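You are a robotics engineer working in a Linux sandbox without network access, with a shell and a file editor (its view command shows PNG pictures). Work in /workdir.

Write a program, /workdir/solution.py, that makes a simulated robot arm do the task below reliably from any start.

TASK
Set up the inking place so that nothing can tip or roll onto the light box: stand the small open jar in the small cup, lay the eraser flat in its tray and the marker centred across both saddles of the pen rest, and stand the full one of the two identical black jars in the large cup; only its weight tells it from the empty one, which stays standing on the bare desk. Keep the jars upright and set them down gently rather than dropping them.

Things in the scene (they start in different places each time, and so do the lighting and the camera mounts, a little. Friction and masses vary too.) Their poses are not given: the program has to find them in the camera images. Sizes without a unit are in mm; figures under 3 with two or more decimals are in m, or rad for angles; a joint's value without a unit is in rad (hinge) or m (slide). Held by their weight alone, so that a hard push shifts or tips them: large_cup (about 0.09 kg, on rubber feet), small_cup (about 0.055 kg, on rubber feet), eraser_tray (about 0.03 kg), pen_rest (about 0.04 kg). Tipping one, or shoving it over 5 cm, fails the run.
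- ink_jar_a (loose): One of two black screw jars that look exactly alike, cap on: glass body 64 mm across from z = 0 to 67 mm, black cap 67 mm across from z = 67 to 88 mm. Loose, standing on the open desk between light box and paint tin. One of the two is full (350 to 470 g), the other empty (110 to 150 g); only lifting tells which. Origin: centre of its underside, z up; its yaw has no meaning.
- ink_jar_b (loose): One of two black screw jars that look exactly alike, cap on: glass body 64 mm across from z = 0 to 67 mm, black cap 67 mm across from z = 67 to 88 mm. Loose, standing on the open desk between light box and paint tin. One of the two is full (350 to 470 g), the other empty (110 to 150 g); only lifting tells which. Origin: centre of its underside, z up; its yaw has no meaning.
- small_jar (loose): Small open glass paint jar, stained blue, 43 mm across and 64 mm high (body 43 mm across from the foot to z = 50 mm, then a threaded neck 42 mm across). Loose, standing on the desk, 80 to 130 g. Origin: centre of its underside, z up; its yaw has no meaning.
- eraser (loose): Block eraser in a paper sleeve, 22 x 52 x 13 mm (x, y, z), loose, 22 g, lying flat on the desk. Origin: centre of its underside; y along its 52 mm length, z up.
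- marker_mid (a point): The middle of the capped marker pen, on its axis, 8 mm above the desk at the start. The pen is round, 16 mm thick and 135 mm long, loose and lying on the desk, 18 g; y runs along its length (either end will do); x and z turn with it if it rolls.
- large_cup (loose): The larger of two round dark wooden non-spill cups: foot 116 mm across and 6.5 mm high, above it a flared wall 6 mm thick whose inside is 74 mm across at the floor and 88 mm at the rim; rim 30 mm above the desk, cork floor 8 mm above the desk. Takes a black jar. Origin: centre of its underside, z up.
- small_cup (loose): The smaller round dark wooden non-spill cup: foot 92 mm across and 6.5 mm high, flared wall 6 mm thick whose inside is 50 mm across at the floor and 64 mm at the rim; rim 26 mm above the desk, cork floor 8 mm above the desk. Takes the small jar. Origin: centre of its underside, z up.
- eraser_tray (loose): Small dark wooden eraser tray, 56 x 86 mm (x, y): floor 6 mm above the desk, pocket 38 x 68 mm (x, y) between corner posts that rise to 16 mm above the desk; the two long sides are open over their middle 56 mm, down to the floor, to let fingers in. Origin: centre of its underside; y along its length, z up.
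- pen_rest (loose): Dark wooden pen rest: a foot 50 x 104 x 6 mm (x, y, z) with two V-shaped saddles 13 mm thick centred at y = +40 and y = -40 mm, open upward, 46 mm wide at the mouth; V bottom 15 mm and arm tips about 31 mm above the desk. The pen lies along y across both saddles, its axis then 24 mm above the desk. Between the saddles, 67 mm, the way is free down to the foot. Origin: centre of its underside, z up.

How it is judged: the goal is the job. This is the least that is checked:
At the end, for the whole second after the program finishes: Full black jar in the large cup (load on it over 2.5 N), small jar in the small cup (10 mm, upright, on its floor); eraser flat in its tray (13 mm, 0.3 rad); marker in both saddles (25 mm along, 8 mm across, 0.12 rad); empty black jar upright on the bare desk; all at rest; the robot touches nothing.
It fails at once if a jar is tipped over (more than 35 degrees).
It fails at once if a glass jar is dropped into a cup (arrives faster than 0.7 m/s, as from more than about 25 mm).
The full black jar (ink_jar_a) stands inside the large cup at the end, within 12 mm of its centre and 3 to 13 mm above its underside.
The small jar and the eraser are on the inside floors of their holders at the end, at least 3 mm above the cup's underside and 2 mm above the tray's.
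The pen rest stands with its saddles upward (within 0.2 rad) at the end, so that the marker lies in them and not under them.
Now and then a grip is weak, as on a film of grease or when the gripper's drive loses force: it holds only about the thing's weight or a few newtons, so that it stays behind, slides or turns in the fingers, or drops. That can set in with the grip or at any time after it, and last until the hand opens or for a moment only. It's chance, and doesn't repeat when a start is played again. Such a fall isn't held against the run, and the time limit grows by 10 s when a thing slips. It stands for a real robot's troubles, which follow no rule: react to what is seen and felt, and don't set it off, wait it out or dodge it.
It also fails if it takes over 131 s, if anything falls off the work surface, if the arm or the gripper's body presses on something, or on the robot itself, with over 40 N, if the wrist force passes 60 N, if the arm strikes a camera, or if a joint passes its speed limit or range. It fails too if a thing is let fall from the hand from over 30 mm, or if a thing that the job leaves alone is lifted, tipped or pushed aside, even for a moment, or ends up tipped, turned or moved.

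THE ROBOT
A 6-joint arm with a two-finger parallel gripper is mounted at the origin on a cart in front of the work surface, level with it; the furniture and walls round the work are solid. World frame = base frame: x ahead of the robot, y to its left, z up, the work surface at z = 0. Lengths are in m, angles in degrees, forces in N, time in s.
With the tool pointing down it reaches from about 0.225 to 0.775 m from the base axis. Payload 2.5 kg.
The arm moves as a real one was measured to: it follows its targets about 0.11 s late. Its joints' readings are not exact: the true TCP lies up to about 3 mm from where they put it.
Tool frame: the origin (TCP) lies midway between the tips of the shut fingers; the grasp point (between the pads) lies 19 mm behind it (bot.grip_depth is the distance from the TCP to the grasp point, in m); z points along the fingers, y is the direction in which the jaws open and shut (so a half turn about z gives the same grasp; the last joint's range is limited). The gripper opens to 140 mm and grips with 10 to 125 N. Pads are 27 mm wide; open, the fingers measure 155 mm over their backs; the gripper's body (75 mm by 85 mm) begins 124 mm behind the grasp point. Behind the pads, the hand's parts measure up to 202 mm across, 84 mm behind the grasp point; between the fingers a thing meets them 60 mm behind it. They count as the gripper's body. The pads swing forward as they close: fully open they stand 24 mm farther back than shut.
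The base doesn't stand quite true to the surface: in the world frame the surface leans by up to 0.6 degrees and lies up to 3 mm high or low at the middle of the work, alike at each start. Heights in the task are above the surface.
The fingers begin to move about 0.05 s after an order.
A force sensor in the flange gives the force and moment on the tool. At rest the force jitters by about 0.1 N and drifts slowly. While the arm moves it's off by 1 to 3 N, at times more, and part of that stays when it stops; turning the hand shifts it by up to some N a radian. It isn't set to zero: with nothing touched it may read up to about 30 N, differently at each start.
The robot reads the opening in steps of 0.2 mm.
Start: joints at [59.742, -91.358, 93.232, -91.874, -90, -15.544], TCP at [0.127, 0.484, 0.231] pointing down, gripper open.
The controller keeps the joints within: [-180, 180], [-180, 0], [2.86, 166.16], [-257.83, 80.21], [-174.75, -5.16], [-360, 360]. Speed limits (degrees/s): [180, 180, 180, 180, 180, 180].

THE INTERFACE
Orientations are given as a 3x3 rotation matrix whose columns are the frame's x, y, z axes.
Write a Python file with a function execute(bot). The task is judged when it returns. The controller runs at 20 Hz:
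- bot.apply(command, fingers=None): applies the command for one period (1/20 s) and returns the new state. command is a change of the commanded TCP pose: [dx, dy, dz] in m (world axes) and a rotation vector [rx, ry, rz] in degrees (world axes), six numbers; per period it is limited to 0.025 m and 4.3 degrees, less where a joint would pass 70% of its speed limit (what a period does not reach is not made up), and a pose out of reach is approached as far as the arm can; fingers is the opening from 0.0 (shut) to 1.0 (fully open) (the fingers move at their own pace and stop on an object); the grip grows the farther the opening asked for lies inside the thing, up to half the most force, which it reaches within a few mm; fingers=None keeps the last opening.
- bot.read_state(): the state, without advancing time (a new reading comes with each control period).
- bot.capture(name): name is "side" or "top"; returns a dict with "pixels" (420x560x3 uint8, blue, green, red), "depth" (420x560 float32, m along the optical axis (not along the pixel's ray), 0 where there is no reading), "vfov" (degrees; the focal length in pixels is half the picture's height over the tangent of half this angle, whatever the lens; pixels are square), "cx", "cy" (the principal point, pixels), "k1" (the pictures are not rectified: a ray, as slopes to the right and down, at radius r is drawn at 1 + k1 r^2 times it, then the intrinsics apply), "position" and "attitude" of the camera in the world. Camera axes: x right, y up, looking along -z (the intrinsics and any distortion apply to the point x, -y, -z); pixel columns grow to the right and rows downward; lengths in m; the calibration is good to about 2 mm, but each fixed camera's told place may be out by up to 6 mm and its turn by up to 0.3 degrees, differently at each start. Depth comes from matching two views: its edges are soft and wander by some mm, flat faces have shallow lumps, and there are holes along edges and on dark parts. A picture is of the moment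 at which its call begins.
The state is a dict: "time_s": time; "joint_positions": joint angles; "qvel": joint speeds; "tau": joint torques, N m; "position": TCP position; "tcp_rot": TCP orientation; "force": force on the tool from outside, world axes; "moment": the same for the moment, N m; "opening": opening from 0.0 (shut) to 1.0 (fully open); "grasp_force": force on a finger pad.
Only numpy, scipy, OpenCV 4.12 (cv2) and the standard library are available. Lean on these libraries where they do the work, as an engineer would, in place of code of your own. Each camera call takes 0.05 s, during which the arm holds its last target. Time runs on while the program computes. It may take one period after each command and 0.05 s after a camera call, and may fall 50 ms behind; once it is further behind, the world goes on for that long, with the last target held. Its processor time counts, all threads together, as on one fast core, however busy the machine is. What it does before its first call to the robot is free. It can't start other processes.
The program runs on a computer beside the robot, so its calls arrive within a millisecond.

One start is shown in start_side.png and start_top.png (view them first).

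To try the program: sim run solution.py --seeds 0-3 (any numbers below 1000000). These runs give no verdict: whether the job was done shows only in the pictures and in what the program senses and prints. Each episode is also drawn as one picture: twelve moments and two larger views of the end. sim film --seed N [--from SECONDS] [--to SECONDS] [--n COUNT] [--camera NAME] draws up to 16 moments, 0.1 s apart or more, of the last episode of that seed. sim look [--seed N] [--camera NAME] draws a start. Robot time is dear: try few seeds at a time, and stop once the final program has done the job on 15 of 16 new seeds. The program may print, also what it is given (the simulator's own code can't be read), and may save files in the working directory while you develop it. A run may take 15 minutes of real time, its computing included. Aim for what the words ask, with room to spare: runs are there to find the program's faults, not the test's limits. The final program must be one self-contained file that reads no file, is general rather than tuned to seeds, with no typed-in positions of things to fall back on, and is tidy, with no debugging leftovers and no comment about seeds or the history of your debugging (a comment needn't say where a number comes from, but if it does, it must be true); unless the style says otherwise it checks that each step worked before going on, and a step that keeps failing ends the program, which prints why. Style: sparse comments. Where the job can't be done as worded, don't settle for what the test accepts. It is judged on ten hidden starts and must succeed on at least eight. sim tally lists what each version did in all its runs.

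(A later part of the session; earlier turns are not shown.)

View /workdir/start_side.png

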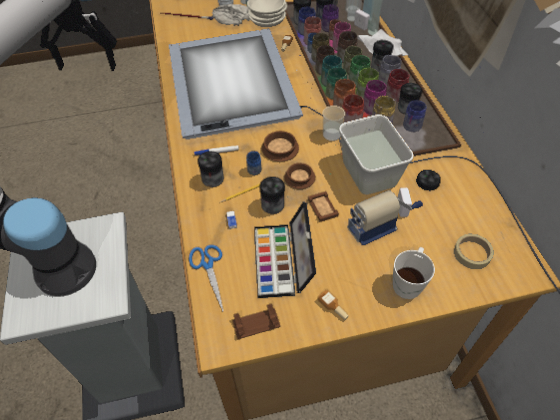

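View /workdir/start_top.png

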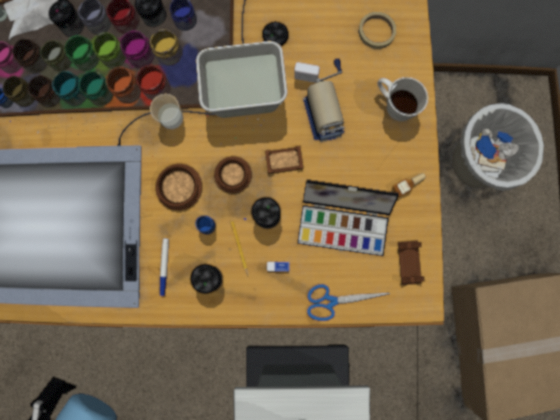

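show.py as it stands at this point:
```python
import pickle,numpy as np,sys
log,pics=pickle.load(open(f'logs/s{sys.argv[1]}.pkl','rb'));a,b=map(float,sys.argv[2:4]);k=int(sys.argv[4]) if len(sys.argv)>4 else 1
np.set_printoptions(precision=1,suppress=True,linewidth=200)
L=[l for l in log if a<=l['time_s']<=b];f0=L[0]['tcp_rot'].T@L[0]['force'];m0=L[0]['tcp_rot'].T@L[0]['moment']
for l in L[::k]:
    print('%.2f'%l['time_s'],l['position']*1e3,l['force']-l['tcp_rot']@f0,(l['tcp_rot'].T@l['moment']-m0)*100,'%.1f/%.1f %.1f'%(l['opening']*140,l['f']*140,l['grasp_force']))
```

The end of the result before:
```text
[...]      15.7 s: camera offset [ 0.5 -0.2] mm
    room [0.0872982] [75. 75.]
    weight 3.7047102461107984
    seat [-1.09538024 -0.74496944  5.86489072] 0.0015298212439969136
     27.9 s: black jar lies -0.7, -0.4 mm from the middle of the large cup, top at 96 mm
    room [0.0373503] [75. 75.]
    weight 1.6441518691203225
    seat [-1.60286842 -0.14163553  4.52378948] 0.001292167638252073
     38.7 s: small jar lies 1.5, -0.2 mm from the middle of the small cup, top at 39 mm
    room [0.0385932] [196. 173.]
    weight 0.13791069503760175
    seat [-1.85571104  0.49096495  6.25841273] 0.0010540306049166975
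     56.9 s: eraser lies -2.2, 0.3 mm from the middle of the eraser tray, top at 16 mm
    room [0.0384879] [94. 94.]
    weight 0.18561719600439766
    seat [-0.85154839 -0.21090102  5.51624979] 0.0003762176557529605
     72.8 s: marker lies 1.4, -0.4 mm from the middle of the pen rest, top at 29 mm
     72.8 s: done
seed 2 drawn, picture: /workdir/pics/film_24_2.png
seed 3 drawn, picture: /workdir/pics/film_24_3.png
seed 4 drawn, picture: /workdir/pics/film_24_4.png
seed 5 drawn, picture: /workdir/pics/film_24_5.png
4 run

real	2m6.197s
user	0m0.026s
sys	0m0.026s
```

```bash
cd /workdir; echo S2; python3 show.py 2 18.6 25.5 2; echo S3; python3 show.py 3 4.2 7.2 2; echo;  python3 show.py 3 32.4 39.3 2; sim tally
```

View /workdir/pics/film_24_3.png

```text
S2
18.60 [435.4  57.8  33.9] [ 0. -0.  0.] [0. 0. 0.] 71.0/68.0 0.0
18.70 [435.6  57.7  34.1] [-1.2 -0.5  4.3] [-25.4 -31.4   1.7] 65.6/64.0 15.5
18.80 [435.6  57.7  34.2] [-1.3 -0.5  5. ] [-33.  -31.1   1.3] 65.1/64.0 31.4
18.90 [435.6  57.7  34.2] [-1.5 -0.4  4.9] [-32.8 -30.8   1.9] 65.1/62.0 31.4
19.00 [435.8  57.6  34.3] [-1.8 -0.3  7.1] [-32.5 -36.6   1.8] 64.4/58.0 62.3
19.10 [435.8  57.6  34.3] [-1.8 -0.1  7.3] [-32.4 -36.3   2.7] 64.4/58.0 62.3
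19.20 [435.8  57.6  34.3] [-1.5 -0.2  6.5] [-30.7 -29.1   1.5] 64.4/58.0 62.3
19.30 [435.3  57.8  34.6] [-0.2  0.2 -4.2] [ 0.8 -4.7  0.1] 64.4/58.0 63.6
19.40 [435.   57.9  36.8] [-0.2 -0.6 -4.6] [ 1.7  1.  -0.2] 64.4/58.0 63.6
19.50 [435.2  57.9  41. ] [-0.1 -1.1 -3.8] [-19.7  -2.   -1.9] 63.4/58.0 56.5
19.60 [435.2  57.8  44.8] [-1.  -0.2 -3.7] [0.8 0.3 1.4] 63.4/58.0 55.2
19.70 [435.2  57.8  47. ] [-0.7 -0.5 -4.2] [1.3 0.5 1.2] 63.4/58.0 55.2
19.80 [435.2  57.8  47.6] [-0.5 -0.3 -4.2] [1.2 0.2 0.1] 63.4/58.0 55.2
19.90 [435.1  57.8  47.6] [-0.4 -0.3 -4.7] [ 2.1 -0.5  0.3] 63.4/58.0 55.2
20.00 [435.1  57.8  47.7] [-0.1 -0.2 -4.8] [ 0.9 -0.4  0.9] 63.4/58.0 55.2
20.10 [435.1  57.8  47.7] [-0.3 -0.1 -5. ] [ 4.4 -2.2  1. ] 63.4/58.0 55.2
20.20 [435.8  57.   48.5] [-1.   0.6 -5.1] [ 7.8 -7.4  0.8] 63.4/58.0 55.2
20.30 [438.5  53.9  51.1] [-1.3  0.2 -4.5] [  8.8 -10.6   1. ] 63.4/58.0 55.2
20.40 [443.6  48.   54.5] [-0.5  0.6 -4.3] [  8.2 -11.7   0.8] 63.4/58.0 55.2
20.50 [451.6  39.4  57.9] [-1.2  0.8 -4.2] [ 4.7 -9.4  1.4] 63.4/58.0 55.2
20.60 [462.1  29.2  60.6] [-0.5  0.4 -3.9] [-2.2 -5.1  1. ] 63.4/58.0 55.2
20.70 [474.   19.5  61.5] [-0.2  0.2 -4.4] [-7.6 -0.2  1.1] 63.4/58.0 55.2
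20.80 [486.9  11.8  62.6] [-0.6 -0.8 -4.5] [-9.7  2.7  1.4] 63.4/58.0 55.2
20.90 [500.    7.1  65.9] [-1.4 -1.6 -4.2] [-10.7   5.5   1.8] 63.4/58.0 55.2
21.00 [512.7   5.6  72.1] [-0.1 -0.4 -4.2] [-9.2  6.4  0.7] 63.4/58.0 55.2
21.10 [524.5   6.9  81. ] [-0.1  0.1 -4.5] [-6.1  5.3  0.8] 63.4/58.0 55.2
21.20 [535.5  10.6  91.4] [-1.7 -0.7 -3.8] [-5.1  1.3  1. ] 63.4/58.0 55.2
21.30 [546.5  16.2 100.2] [-0.6  0.1 -4.6] [-2.9 -0.9 -0. ] 63.4/58.0 55.2
21.40 [557.9  23.2 106.4] [-1.  -0.6 -4.5] [-3.4 -1.3  1.4] 63.4/58.0 55.2
21.50 [570.1  31.4 109.8] [-0.2  0.1 -4. ] [-1.4 -2.8  0.9] 63.4/58.0 55.2
21.60 [583.1  39.9 110.8] [-1.3 -0.6 -3.6] [ 2.1 -2.   0.3] 63.4/58.0 55.2
21.70 [596.8  47.9 110.8] [-0.9 -0.4 -3.2] [ 5.8 -2.3  1.3] 63.4/58.0 55.2
21.80 [610.7  54.3 109.5] [-0.3 -0.2 -4.1] [ 8.6 -1.1  0.1] 63.4/58.0 55.2
21.90 [624.2  58.6 105.6] [-0.3 -0.5 -2.9] [10.   0.5  1.1] 63.4/58.0 55.2
22.00 [637.   60.6  98.9] [ 0.3 -0.5 -3.9] [10.   0.4  0.4] 63.4/58.0 55.2
22.10 [649.4  60.1  90.8] [-0.8  0.1 -3.3] [ 7.1 -0.7  1.4] 63.4/58.0 55.2
22.20 [661.5  57.7  83.6] [-0.5  0.3 -4. ] [3.9 7.4 1.6] 63.4/58.0 55.2
22.30 [671.7  54.8  78.8] [-0.1 -0.3 -4.9] [ 3.1 10.4  1. ] 63.4/58.0 55.2
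22.40 [679.4  52.2  76.8] [ 0.1 -1.3 -4.2] [ 1.5 11.9  0. ] 63.4/58.0 55.2
22.50 [683.9  50.5  76.4] [-0.6 -1.  -4.7] [ 0.5 13.8  1.4] 63.4/58.0 55.2
22.60 [685.3  50.   76.3] [-0.8 -1.1 -4.8] [2.2 5.  0.8] 63.4/58.0 55.2
22.70 [685.5  50.   76. ] [-0.6 -0.7 -3.7] [1.7 2.3 0.4] 63.4/58.0 55.2
22.80 [685.6  50.   74.6] [-0.8 -0.7 -3.9] [0.8 0.4 1.2] 63.4/58.0 55.2
22.90 [685.5  50.   72.9] [-0.6 -0.2 -3.7] [-0.2  1.6  0.6] 63.4/58.0 55.2
23.00 [685.5  50.   71.1] [-0.9 -0.3 -3.4] [0.2 1.  1.5] 63.4/58.0 55.2
23.10 [685.5  50.   69.3] [-0.7 -0.1 -3.6] [1.1 1.1 1.5] 63.4/58.0 55.2
23.20 [685.5  50.   67.5] [-0.5 -0.1 -3.5] [0.4 0.3 1. ] 63.4/58.0 55.2
23.30 [685.5  50.   65.7] [-0.7  0.1 -3.5] [-0.1  1.   1.7] 63.4/58.0 55.2
23.40 [685.5  50.   63.9] [-0.7  0.3 -3.7] [0.4 0.6 1.2] 63.4/58.0 55.2
23.50 [685.5  50.   62.1] [-1.2 -0.8 -3. ] [0.3 1.2 0.5] 63.4/58.0 55.2
23.60 [685.5  50.   60.3] [-0.9 -0.4 -3.6] [-0.2  0.3  0.7] 63.4/58.0 55.2
23.70 [685.5  50.   58.5] [-0.6 -0.3 -3.4] [-0.2  1.   1.2] 63.4/58.0 55.2
23.80 [685.5  50.   56.7] [-0.5 -0.7 -3.1] [1.  1.2 1.1] 63.4/58.0 55.2
23.90 [685.5  50.   54.9] [-0.7 -0.2 -2.9] [-0.5 -0.5  0.5] 63.4/58.0 55.2
24.00 [685.5  50.   53.1] [-0.3  0.1 -3.8] [0.1 0.2 0.2] 63.4/58.0 55.2
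24.10 [685.5  50.   51.3] [-0.2 -0.3 -3.7] [0.3 0.9 1.7] 63.4/58.0 55.2
24.20 [685.5  50.   49.5] [-0.7  0.   1.5] [ -0.2 -18.8  -0.2] 63.4/58.0 55.7
24.30 [685.7  50.1  49.6] [-0.2 -0.1 -3.5] [1.6 0.3 0.3] 63.4/58.0 55.3
24.40 [685.6  50.   49.5] [-0.1 -0.5 -2.4] [ 2.5 -1.2 -0.4] 63.4/62.0 55.5
24.50 [685.6  50.   49.4] [ 0.  -0.4 -2.4] [ 4.5 -1.2 -0.9] 64.2/66.0 28.6
24.60 [685.8  50.   49.5] [ 0.1 -0.6 -0.2] [ 8.   0.5 -1. ] 67.9/70.0 0.4
24.70 [685.8  49.9  49.7] [ 0.4 -0.6  0.2] [ 0.7  0.8 -0.4] 70.9/71.0 0.0
24.80 [685.8  49.9  49.7] [ 0.1 -0.5  0.3] [0.4 0.5 0.2] 71.0/71.0 0.0
24.90 [685.8  49.9  49.7] [-0.1 -0.7  0.4] [ 0.3  1.5 -0.3] 76.7/83.0 0.0
25.00 [685.8  49.9  49.7] [-0.  -0.4  0.5] [ 0.6  1.8 -0.4] 86.8/87.0 0.0
25.10 [685.8  49.9  49.7] [ 0.4 -0.6  0.5] [-0.2  1.1  0.3] 87.0/87.0 0.0
25.20 [685.6  50.   50.8] [-0.2 -0.2 -2.1] [2.  1.  0.9] 87.0/87.0 0.0
25.30 [685.4  50.   60.2] [-0.5  0.2 -3.1] [1.7 0.9 1.2] 87.0/87.0 0.0
25.40 [685.5  50.   81.7] [ 0.2  0.  -2.2] [1.3 9.3 0.7] 87.0/87.0 0.0
25.50 [682.4  51.3 111. ] [ 0.3 -1.   1.1] [-2.7 24.2  1.8] 87.0/87.0 0.0
S3
4.20 [531.5 206.5  34.2] [-0.  0.  0.] [0. 0. 0.] 99.1/96.0 0.0
4.30 [531.5 206.5  34.2] [-0.2  0.4  0.2] [ 0.  -0.2 -0.1] 93.1/90.0 0.0
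4.40 [531.5 206.5  34.2] [-0.2  0.2  0.1] [ 0.2  0.3 -0.1] 87.1/84.0 0.0
4.50 [531.5 206.5  34.2] [-0.5  0.1 -0.1] [-0.6  1.1 -0.3] 81.2/78.0 0.0
4.60 [531.5 206.5  34.2] [-0.2 -0.3  0.1] [-0.9  0.1 -0. ] 75.2/72.0 0.0
4.70 [531.5 206.5  34.2] [-0.5  0.4  0.4] [-0.7 -0.4  0.1] 69.1/66.0 0.0
4.80 [531.7 206.6  34.4] [-1.3  0.1  2.6] [30.8 -1.5 -0.1] 64.9/64.0 26.3
4.90 [531.7 206.5  34.4] [-1.3  0.2  3.1] [23.7  0.2 -1. ] 64.9/64.0 26.4
5.00 [531.8 206.6  34.6] [-1.8  0.4  4.2] [37.9 -6.5 -0.8] 64.1/60.0 57.4
5.10 [531.8 206.6  34.6] [-1.3  0.4  5.4] [38.3 -3.2 -0.7] 63.9/58.0 62.2
5.20 [531.7 206.5  34.5] [-0.7  0.1  3.3] [17.1 -6.9 -2.2] 63.7/58.0 59.3
5.30 [531.4 206.5  34.4] [-0.5  0.5 -1.7] [-1.4 -1.1  0.3] 65.2/58.0 10.8
5.40 [531.4 206.5  35.8] [-0.2 -0.  -1.2] [-0.9 -0.6  0. ] 65.2/58.0 8.6
5.50 [531.6 206.5  38.5] [-0.9  0.3 -1.2] [19.5 10.4  0.9] 63.4/58.0 63.4
5.60 [531.5 206.5  40.4] [ 0.3 -0.4 -1.9] [-0.4 -2.1  0.6] 63.4/58.0 63.4
5.70 [531.5 206.5  41. ] [ 0.3 -0.1 -2.1] [-1.5 -1.6  0.9] 63.4/58.0 63.4
5.80 [531.4 206.5  41.1] [ 0.7 -0.3 -2. ] [-1.  -2.2  1.4] 63.4/58.0 63.4
5.90 [531.4 206.5  41.1] [ 0.4 -0.1 -1.8] [-1.1 -1.9  0.8] 63.4/58.0 63.4
6.00 [531.4 206.5  41. ] [ 0.2 -0.3 -1.8] [-0.7 -1.8 -0.1] 63.4/58.0 63.4
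6.10 [531.5 206.5  40.1] [ 0.5 -0.1 -1.7] [-1.2 -1.9  1. ] 63.4/58.0 63.4
6.20 [531.4 206.5  38.4] [ 0.3 -0.3 -1.1] [-0.9 -1.7  0.6] 63.4/58.0 63.4
6.30 [532.1 206.6  37.9] [-2.3 -1.2 15.1] [ 97.3 -26.6  -1.6] 63.4/58.0 64.7
6.40 [531.5 206.5  38.2] [ 0.2 -0.2 -1.4] [ 0.7 -1.6 -0.1] 63.4/60.0 63.4
6.50 [531.5 206.5  38.4] [ 0.2  0.1 -1.2] [-1.2 -1.9  0. ] 63.4/64.0 63.4
6.60 [531.4 206.5  38.4] [-0.  0.  0.] [-0.7 -0.1  0.1] 65.9/68.0 0.2
6.70 [531.5 206.5  38.5] [ 0.  -0.1  0.8] [-1.5  0.5 -0.3] 69.9/71.0 0.0
6.80 [531.5 206.5  38.5] [-0.  -0.4  0.6] [-1.2  0.1  0.4] 71.0/71.0 0.0
6.90 [531.5 206.5  38.5] [ 0.1 -0.2  0.3] [-1.4  0.4  0.5] 71.0/77.0 0.0
7.00 [531.5 206.5  38.5] [ 0.2 -0.2  0.6] [-0.1  0.4  0.4] 82.7/87.0 0.0
7.10 [531.5 206.5  38.5] [-0.2  0.1  0.6] [-0.5  0.3 -0.1] 87.0/87.0 0.0
7.20 [531.4 206.5  38.6] [ 0.1  0.  -0.1] [-1.4  0.2  0.4] 87.0/87.0 0.0

32.40 [420.4  45.4  34.7] [-0.  0. -0.] [0. 0. 0.] 89.0/89.0 0.0
32.50 [420.4  45.4  34.7] [ 0.   0.2 -0.3] [ 0.4 -0.6 -0.4] 86.2/83.0 0.0
32.60 [420.4  45.4  34.7] [ 0.1  0.1 -0.1] [ 1.2 -0.4 -1. ] 80.2/77.0 0.0
32.70 [420.4  45.4  34.7] [-0.1 -0.1 -0.1] [ 1.  -0.1  0.3] 74.0/71.0 0.0
32.80 [420.4  45.4  34.7] [-0.3 -0.2 -0.1] [ 0.9 -0.8 -0.1] 68.1/65.0 0.0
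32.90 [420.6  45.3  34.9] [-1.1 -0.   6. ] [67.3 -7.9 -0. ] 65.2/64.0 35.9
33.00 [420.5  45.3  34.9] [-1.3  0.2  5.8] [63.1 -7.7 -0.5] 65.2/64.0 35.9
33.10 [420.7  45.3  35.1] [-1.1  0.5  8. ] [68.5 -7.6 -0.8] 64.7/60.0 62.1
33.20 [420.7  45.3  35.1] [-1.2  0.5  7.9] [69.8 -9.1 -1.2] 64.7/58.0 62.1
33.30 [420.7  45.3  35.1] [-1.1  0.7  8. ] [70.  -8.4 -0.4] 64.7/58.0 62.1
33.40 [420.6  45.3  35.2] [ 1.1 -0.3 -0.7] [-29.5   1.9   0.1] 64.7/58.0 63.2
33.50 [420.   45.4  36.2] [-0.3 -0.2 -4.9] [ 3.3  0.1 -0.7] 64.6/58.0 63.7
33.60 [420.   45.5  39.5] [ 0.2  0.2 -5.1] [ 0.9  0.9 -0.8] 64.6/58.0 63.7
33.70 [420.1  45.4  43.8] [ 0.4  0.8 -4.5] [ 0.8  1.1 -1. ] 64.6/58.0 63.0
33.80 [420.1  45.4  46.9] [ 0.8  0.2 -4.3] [0.4 0.6 0.3] 64.6/58.0 63.0
33.90 [420.1  45.4  48.1] [ 0.3  0.4 -4.4] [ 0.5  0.3 -0.6] 64.6/58.0 63.0
34.00 [420.1  45.4  48.4] [ 0.3  0.3 -3.7] [3.3 1.1 0.8] 64.7/58.0 49.0
34.10 [420.6  45.3  48.9] [-0.1  0.1  4.2] [ 50.5 -23.2   0.2] 62.7/58.0 62.4
34.20 [420.6  45.3  48.9] [0.7 0.5 4.6] [30.6 -9.5 -0.4] 62.7/58.0 62.5
34.30 [420.7  45.1  49. ] [-0.1  1.3  1.4] [59.8 13.5  0.7] 62.7/58.0 62.7
34.40 [422.2  43.3  49.9] [-0.7  0.8 -5. ] [13.3  7.1 -1.4] 62.7/58.0 63.5
34.50 [426.5  39.   52.9] [-0.3  0.8 -5. ] [13.5  7.8 -0.7] 62.7/58.0 63.5
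34.60 [433.8  32.3  56.8] [-0.2  1.1 -4.8] [15.6  6.7 -0.8] 62.7/58.0 63.5
34.70 [443.9  23.4  60.7] [ 0.4  0.3 -3.5] [ 6.7  0.4 -0.6] 62.7/58.0 63.5
34.80 [455.7  14.3  63.4] [-0.2  0.6 -4.1] [ 4.5 -3.1 -0.3] 62.7/58.0 63.5
34.90 [468.9   6.3  64.4] [ 1.  -0.1 -3.8] [ 0.6 -7.9 -0.3] 62.7/58.0 63.5
35.00 [482.7   0.7  65.4] [ 0.2 -0.2 -4.7] [-1.8 -9.7 -0.3] 62.7/58.0 63.5
35.10 [496.4  -2.   68.7] [-0.1 -0.3 -4.2] [-4.5 -8.8 -1. ] 62.7/58.0 63.6
35.20 [509.4  -1.7  74.7] [ 0.5 -0.5 -4.9] [-5.7 -6.5 -0.7] 62.7/58.0 63.6
35.30 [521.1   1.1  83.5] [ 0.4  0.2 -3.8] [-3.4 -4.1 -1.5] 62.7/58.0 63.5
35.40 [531.9   5.8  93.6] [ 0.3  0.4 -4. ] [ 0.2 -4.3 -0.5] 62.7/58.0 63.5
35.50 [542.7  12.2 102. ] [-0.8 -0.6 -4.4] [ 2.5 -5.  -0.7] 62.7/58.0 63.5
35.60 [554.   19.9 107.6] [-0.2 -0.9 -4.1] [ 3.3 -3.5  0.8] 62.7/58.0 63.5
35.70 [566.   28.6 110.4] [ 0.3 -0.5 -3.2] [ 4.1 -0.4  0.4] 62.7/58.0 63.5
35.80 [578.8  37.6 111.1] [-0.   0.2 -4.4] [ 4.8  3.  -0.8] 62.7/58.0 63.5
35.90 [592.2  46.  111.1] [-0.   0.6 -4.7] [ 5.5  6.2 -0.5] 62.7/58.0 63.5
36.00 [606.3  52.9 110.8] [ 0.9  1.2 -3.8] [ 4.1  8.3 -0.6] 62.7/58.0 63.5
36.10 [620.6  57.7 108.9] [ 0.7  1.4 -3.5] [ 1.8 10.7  0.8] 62.7/58.0 63.5
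36.20 [634.3  60.2 104.4] [ 0.2  0.9 -3.4] [ 1.8  8.6 -0.3] 62.7/58.0 63.5
36.30 [647.2  60.5  97.3] [ 0.8  0.9 -3.7] [ 1.5  8.9 -0.5] 62.7/58.0 63.5
36.40 [659.4  58.9  89.2] [ 0.4 -0.4 -5. ] [-6.4  4.8 -0.4] 62.7/58.0 63.5
36.50 [669.6  56.8  82.3] [ 0.5 -0.5 -4.5] [-8.9  3.1 -0.7] 62.7/58.0 63.5
36.60 [677.3  54.7  78. ] [ 0.4 -0.1 -4.7] [-9.6  2.3  0.1] 62.7/58.0 63.5
36.70 [682.3  53.3  76.5] [ 0.5  0.7 -4.7] [-12.8   1.2  -0.6] 62.7/58.0 63.5
36.80 [684.1  52.7  76.1] [ 0.4 -0.2 -4.4] [-3.7  0.9 -1. ] 62.7/58.0 63.5
36.90 [684.5  52.6  76.1] [-0.4 -0.3 -4.4] [ 1.2  1.1 -0.3] 62.7/58.0 63.5
37.00 [684.6  52.6  75.3] [-0.1 -0.3 -4.5] [ 0.2  0.8 -0.8] 62.7/58.0 63.5
37.10 [684.6  52.6  73.6] [ 1.1  0.3 -4.2] [ 0.1  1.7 -0.5] 62.7/58.0 63.5
37.20 [684.6  52.6  71.8] [ 0.8  0.9 -4.4] [ 0.7  1.8 -0.4] 62.7/58.0 63.5
37.30 [684.6  52.6  70. ] [ 0.7  0.4 -3.5] [ 0.2  2.  -0.1] 62.7/58.0 63.5
37.40 [684.6  52.6  68.2] [ 0.7  0.1 -3.8] [-0.2  2.3 -0.1] 62.7/58.0 63.5
37.50 [684.6  52.6  66.4] [ 1.2  0.5 -4. ] [-0.6  2.2  0.6] 62.7/58.0 63.5
37.60 [684.6  52.6  64.6] [ 0.7 -0.2 -4. ] [ 0.1  1.5 -0.3] 62.7/58.0 63.5
37.70 [684.6  52.6  62.8] [ 0.6 -0.4 -4.6] [ 0.6  0.2 -0.4] 62.7/58.0 63.5
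37.80 [684.6  52.7  61. ] [-0.1  0.3 -3.7] [ 1.1  0.9 -0.3] 62.7/58.0 63.5
37.90 [684.6  52.6  59.2] [ 0.   0.6 -4.1] [ 1.6  1.9 -1.3] 62.7/58.0 63.5
38.00 [684.6  52.6  57.4] [-0.4  0.3 -4.3] [ 1.4  0.8 -1. ] 62.7/58.0 63.5
38.10 [684.6  52.7  55.7] [-2.9  0.9  6.9] [136.9  -1.5  -0.4] 62.7/58.0 64.5
38.20 [684.6  52.7  56. ] [-0.4 -0.6 -1.9] [23.5 -7.5 -0.9] 62.7/58.0 63.7
38.30 [684.7  52.6  56. ] [ 0.4 -0.6 -1. ] [10.   3.9  0.2] 62.7/62.0 63.8
38.40 [684.7  52.6  55.9] [ 0.3 -0.5 -4. ] [-1.6  1.6 -1.2] 64.2/66.0 26.0
38.50 [684.9  52.6  56. ] [ 0.2 -0.7  0.1] [-1.2 -3.5 -0.8] 67.9/70.0 0.1
38.60 [684.9  52.6  56.2] [ 0.2 -0.5  0.3] [ 0.1  0.2 -0.6] 70.9/71.0 0.0
38.70 [684.9  52.6  56.2] [ 0.4 -0.7  0.4] [ 0.7 -1.7  0.5] 71.0/71.0 0.0
38.80 [684.9  52.6  56.2] [ 0.4 -0.7  0.6] [-0.9 -0.6  0.4] 76.7/83.0 0.0
38.90 [684.9  52.6  56.2] [ 0.3 -0.5  0.6] [-0.4 -1.2 -0.4] 86.8/87.0 0.0
39.00 [684.9  52.6  56.2] [ 0.2 -0.7  0.3] [ 0.1 -1.  -0.1] 87.0/87.0 0.0
39.10 [684.7  52.6  57.3] [ 0.5 -0.8 -0.4] [-0.4 -0.8  0.1] 87.0/87.0 0.0
39.20 [684.5  52.6  66.7] [ 0.2 -0.3 -1.4] [ 1.  -0.7 -0.3] 87.0/87.0 0.0
39.30 [684.   52.9  87.6] [ 1.4 -0.4 -0.6] [-14.6  -2.5  -0.5] 87.0/87.0 0.0
version 1, cap.py: 16 runs, on seeds 0-15; peak wrist force 0 N, highest fall 0 mm, largest shift of a thing to be left alone 0 mm
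version 2, e1.py: 1 runs, on seeds 0; peak wrist force 55 N, highest fall 0 mm, largest shift of a thing to be left alone 0 mm
version 3, dev.py: 2 runs, on seeds 2-3; peak wrist force 92 N, highest fall 0 mm, largest shift of a thing to be left alone 0 mm
version 4, dev.py: 1 runs, on seeds 2; peak wrist force 18 N, highest fall 0 mm, largest shift of a thing to be left alone 0 mm
version 5, dev.py: 4 runs, on seeds 2-5; peak wrist force 14 N, highest fall 0 mm, largest shift of a thing to be left alone 0 mm
The program as it stands hasn't run.
```

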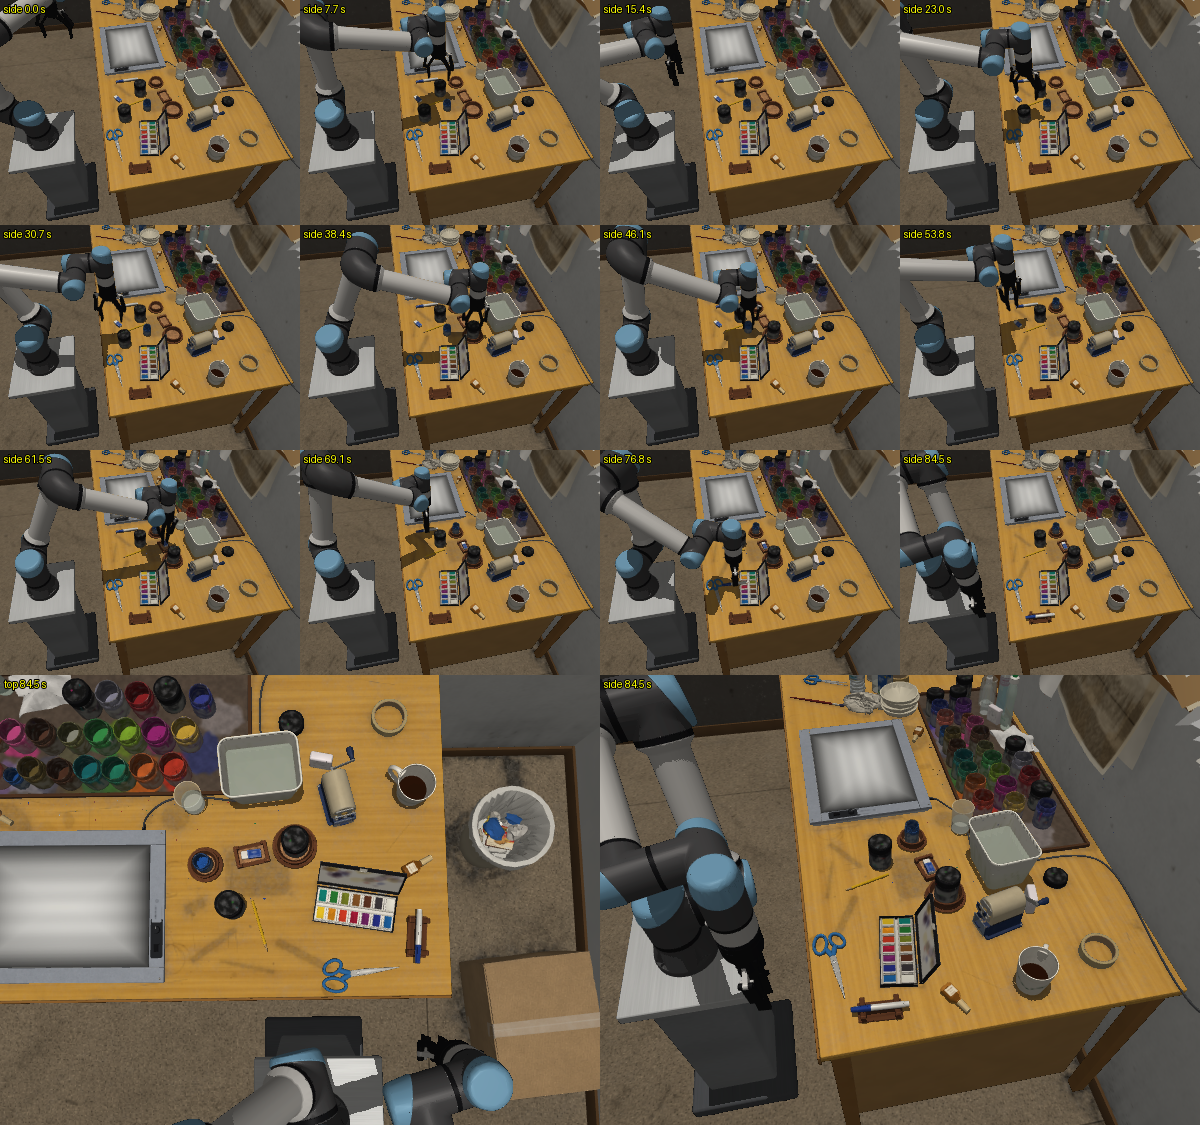

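```bash
cd /workdir; cat > holds.py <<'E'
import pickle,numpy as np,sys
for s in sys.argv[1:]:
    log,pics=pickle.load(open(f'logs/s{s}.pkl','rb'))
    f=np.array([l['f']*140 for l in log]);g=np.array([l['grasp_force'] for l in log]);o=np.array([l['opening']*140 for l in log]);t=[l['time_s'] for l in log];z=np.array([l['position'][2]*1e3 for l in log])
    hold=(f<o-1)&(np.r_[1,np.diff(f)]==0)&(np.r_[1,1,f[2:]-f[:-2]]==0)&(f<66)
    e=np.flatnonzero(np.diff(np.r_[0,hold,0])).reshape(-1,2)
    for a,b in e:
        if b-a<8:continue
        ev=[i for i in range(a+1,b) if abs(g[i]-g[i-1])>3 or abs(o[i]-o[i-1])>.35]
        print(s,'%.1f-%.1f z%.1f gap %.1f->%.1f F %.0f->%.0f min %.0f'%(t[a],t[b-1],z[a],o[a],o[b-1],g[a],g[b-1],g[a:b].min()),' '.join('[%.2f %.1f %.0f]'%(t[i],o[i],g[i]) for i in ev[:8]))
E
python3 holds.py 2 3 4 5; python3 show.py 3 5.1 5.6;python3 show.py 3 33.9 34.2; python3 show.py 2 19.35 19.7
```

```text
2 5.1-6.7 z35.2 gap 64.9->64.9 F 63->63 min 63 
2 11.7-13.2 z34.3 gap 64.4->64.4 F 62->64 min 62 
2 19.1-24.3 z34.3 gap 64.4->63.4 F 62->55 min 55 [19.50 63.4 56]
2 31.1-35.7 z27.3 gap 39.0->39.0 F 62->62 min 61 
2 45.0-50.6 z5.7 gap 17.1->17.1 F 57->57 min 57 
2 58.9-67.5 z5.9 gap 11.3->11.3 F 60->60 min 60 
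3 5.2-6.3 z34.6 gap 63.9->63.4 F 62->64 min 8 [5.25 64.9 20] [5.30 65.2 11] [5.50 63.4 63]
3 11.4-12.9 z35.1 gap 64.6->64.6 F 62->64 min 62 
3 19.1-20.6 z34.6 gap 63.6->63.4 F 63->63 min 63 
3 25.8-27.4 z35.0 gap 64.7->64.7 F 62->64 min 62 
3 33.2-38.2 z35.1 gap 64.7->62.7 F 62->64 min 15 [33.95 64.9 53] [34.00 64.7 49] [34.05 64.7 15] [34.10 62.7 62]
3 44.9-49.8 z27.5 gap 39.7->39.7 F 61->62 min 61 
3 58.1-63.2 z5.7 gap 17.1->17.1 F 57->57 min 57 
3 71.8-80.5 z6.0 gap 11.3->11.3 F 61->60 min 60 
4 5.1-6.7 z35.0 gap 64.6->64.6 F 63->63 min 63 
4 11.7-13.2 z35.8 gap 63.6->63.6 F 62->63 min 62 
4 18.7-25.6 z35.8 gap 63.7->63.6 F 62->64 min 62 
4 32.2-36.7 z27.6 gap 39.0->39.0 F 62->62 min 61 
4 45.3-50.6 z4.8 gap 17.1->17.1 F 57->57 min 57 
4 59.4-68.4 z3.0 gap 11.3->11.3 F 61->61 min 61 
5 5.0-6.5 z35.8 gap 63.9->63.7 F 62->63 min 62 
5 11.5-13.1 z34.0 gap 64.6->64.6 F 63->63 min 63 
5 19.0-25.0 z35.8 gap 64.2->64.2 F 62->64 min 62 
5 31.5-36.1 z28.2 gap 40.0->40.0 F 61->62 min 61 
5 45.6-54.0 z4.7 gap 17.1->17.1 F 57->57 min 57 
5 63.0-70.5 z2.8 gap 11.3->11.3 F 61->61 min 61 
5.10 [531.8 206.6  34.6] [0. 0. 0.] [0. 0. 0.] 63.9/58.0 62.2
5.15 [531.8 206.6  34.6] [-0.1  0.  -0.4] [ 0.7 -0.5 -1. ] 63.9/58.0 62.2
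5.20 [531.7 206.5  34.5] [ 0.7 -0.3 -2.1] [-21.2  -3.7  -1.5] 63.7/58.0 59.3
5.25 [531.7 206.5  34.4] [ 0.9  0.1 -6.2] [-41.9  -0.4  -0.3] 64.9/58.0 19.7
5.30 [531.4 206.5  34.4] [ 0.8  0.1 -7.1] [-39.7   2.    1. ] 65.2/58.0 10.8
5.35 [531.4 206.5  34.9] [ 1.4  0.  -7.1] [-37.5   0.2   0.5] 65.2/58.0 9.6
5.40 [531.4 206.5  35.8] [ 1.1 -0.4 -6.6] [-39.2   2.5   0.8] 65.2/58.0 8.6
5.45 [531.4 206.5  37. ] [ 1.8 -0.6 -6.2] [-40.5   2.6   1.2] 65.2/58.0 7.7
5.50 [531.6 206.5  38.5] [ 0.4 -0.1 -6.6] [-18.8  13.5   1.6] 63.4/58.0 63.4
5.55 [531.5 206.5  39.6] [ 1.7 -0.9 -7.6] [-37.5   0.5   1. ] 63.4/58.0 63.4
5.60 [531.5 206.5  40.4] [ 1.6 -0.8 -7.3] [-38.7   1.1   1.3] 63.4/58.0 63.4
33.90 [420.1  45.4  48.1] [ 0. -0.  0.] [0. 0. 0.] 64.6/58.0 63.0
33.95 [420.1  45.4  48.3] [ 0.4 -0.2 -0.4] [1.1 0.9 0. ] 64.9/58.0 53.2
34.00 [420.1  45.4  48.4] [ 0.  -0.1  0.7] [2.8 0.8 1.4] 64.7/58.0 49.0
34.05 [420.2  45.4  48.5] [-0.5  0.1  3.8] [32.1 -1.4 -4.5] 64.7/58.0 15.4
34.10 [420.6  45.3  48.9] [-0.5 -0.3  8.6] [ 50.1 -23.5   0.8] 62.7/58.0 62.4
34.15 [420.6  45.3  48.9] [ 0.1 -0.   9. ] [ 31.3 -10.    0.6] 62.7/58.0 62.5
34.20 [420.6  45.3  48.9] [0.4 0.1 9. ] [30.1 -9.9  0.2] 62.7/58.0 62.5
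19.35 [435.1  57.9  35.4] [ 0. -0. -0.] [0. 0. 0.] 64.4/58.0 63.6
19.40 [435.   57.9  36.8] [-0.  -0.1 -0.1] [ 0.1  2.4 -0.3] 64.4/58.0 63.6
19.45 [435.   57.9  38.8] [ 0.3  0.7 -0.4] [-0.4  1.7 -0.2] 64.4/58.0 63.6
19.50 [435.2  57.9  41. ] [ 0.  -0.7  0.7] [-21.2  -0.6  -2. ] 63.4/58.0 56.5
19.55 [435.1  57.8  43. ] [-0.6  0.5 -0.3] [9.  5.4 1.5] 63.4/58.0 55.2
19.60 [435.2  57.8  44.8] [-0.8  0.2  0.7] [-0.8  1.7  1.3] 63.4/58.0 55.2
19.65 [435.2  57.8  46.1] [-0.4  0.4  0.3] [-0.6  1.8  1.8] 63.4/58.0 55.2
19.70 [435.2  57.8  47. ] [-0.5 -0.1  0.2] [-0.3  1.9  1.1] 63.4/58.0 55.2
```

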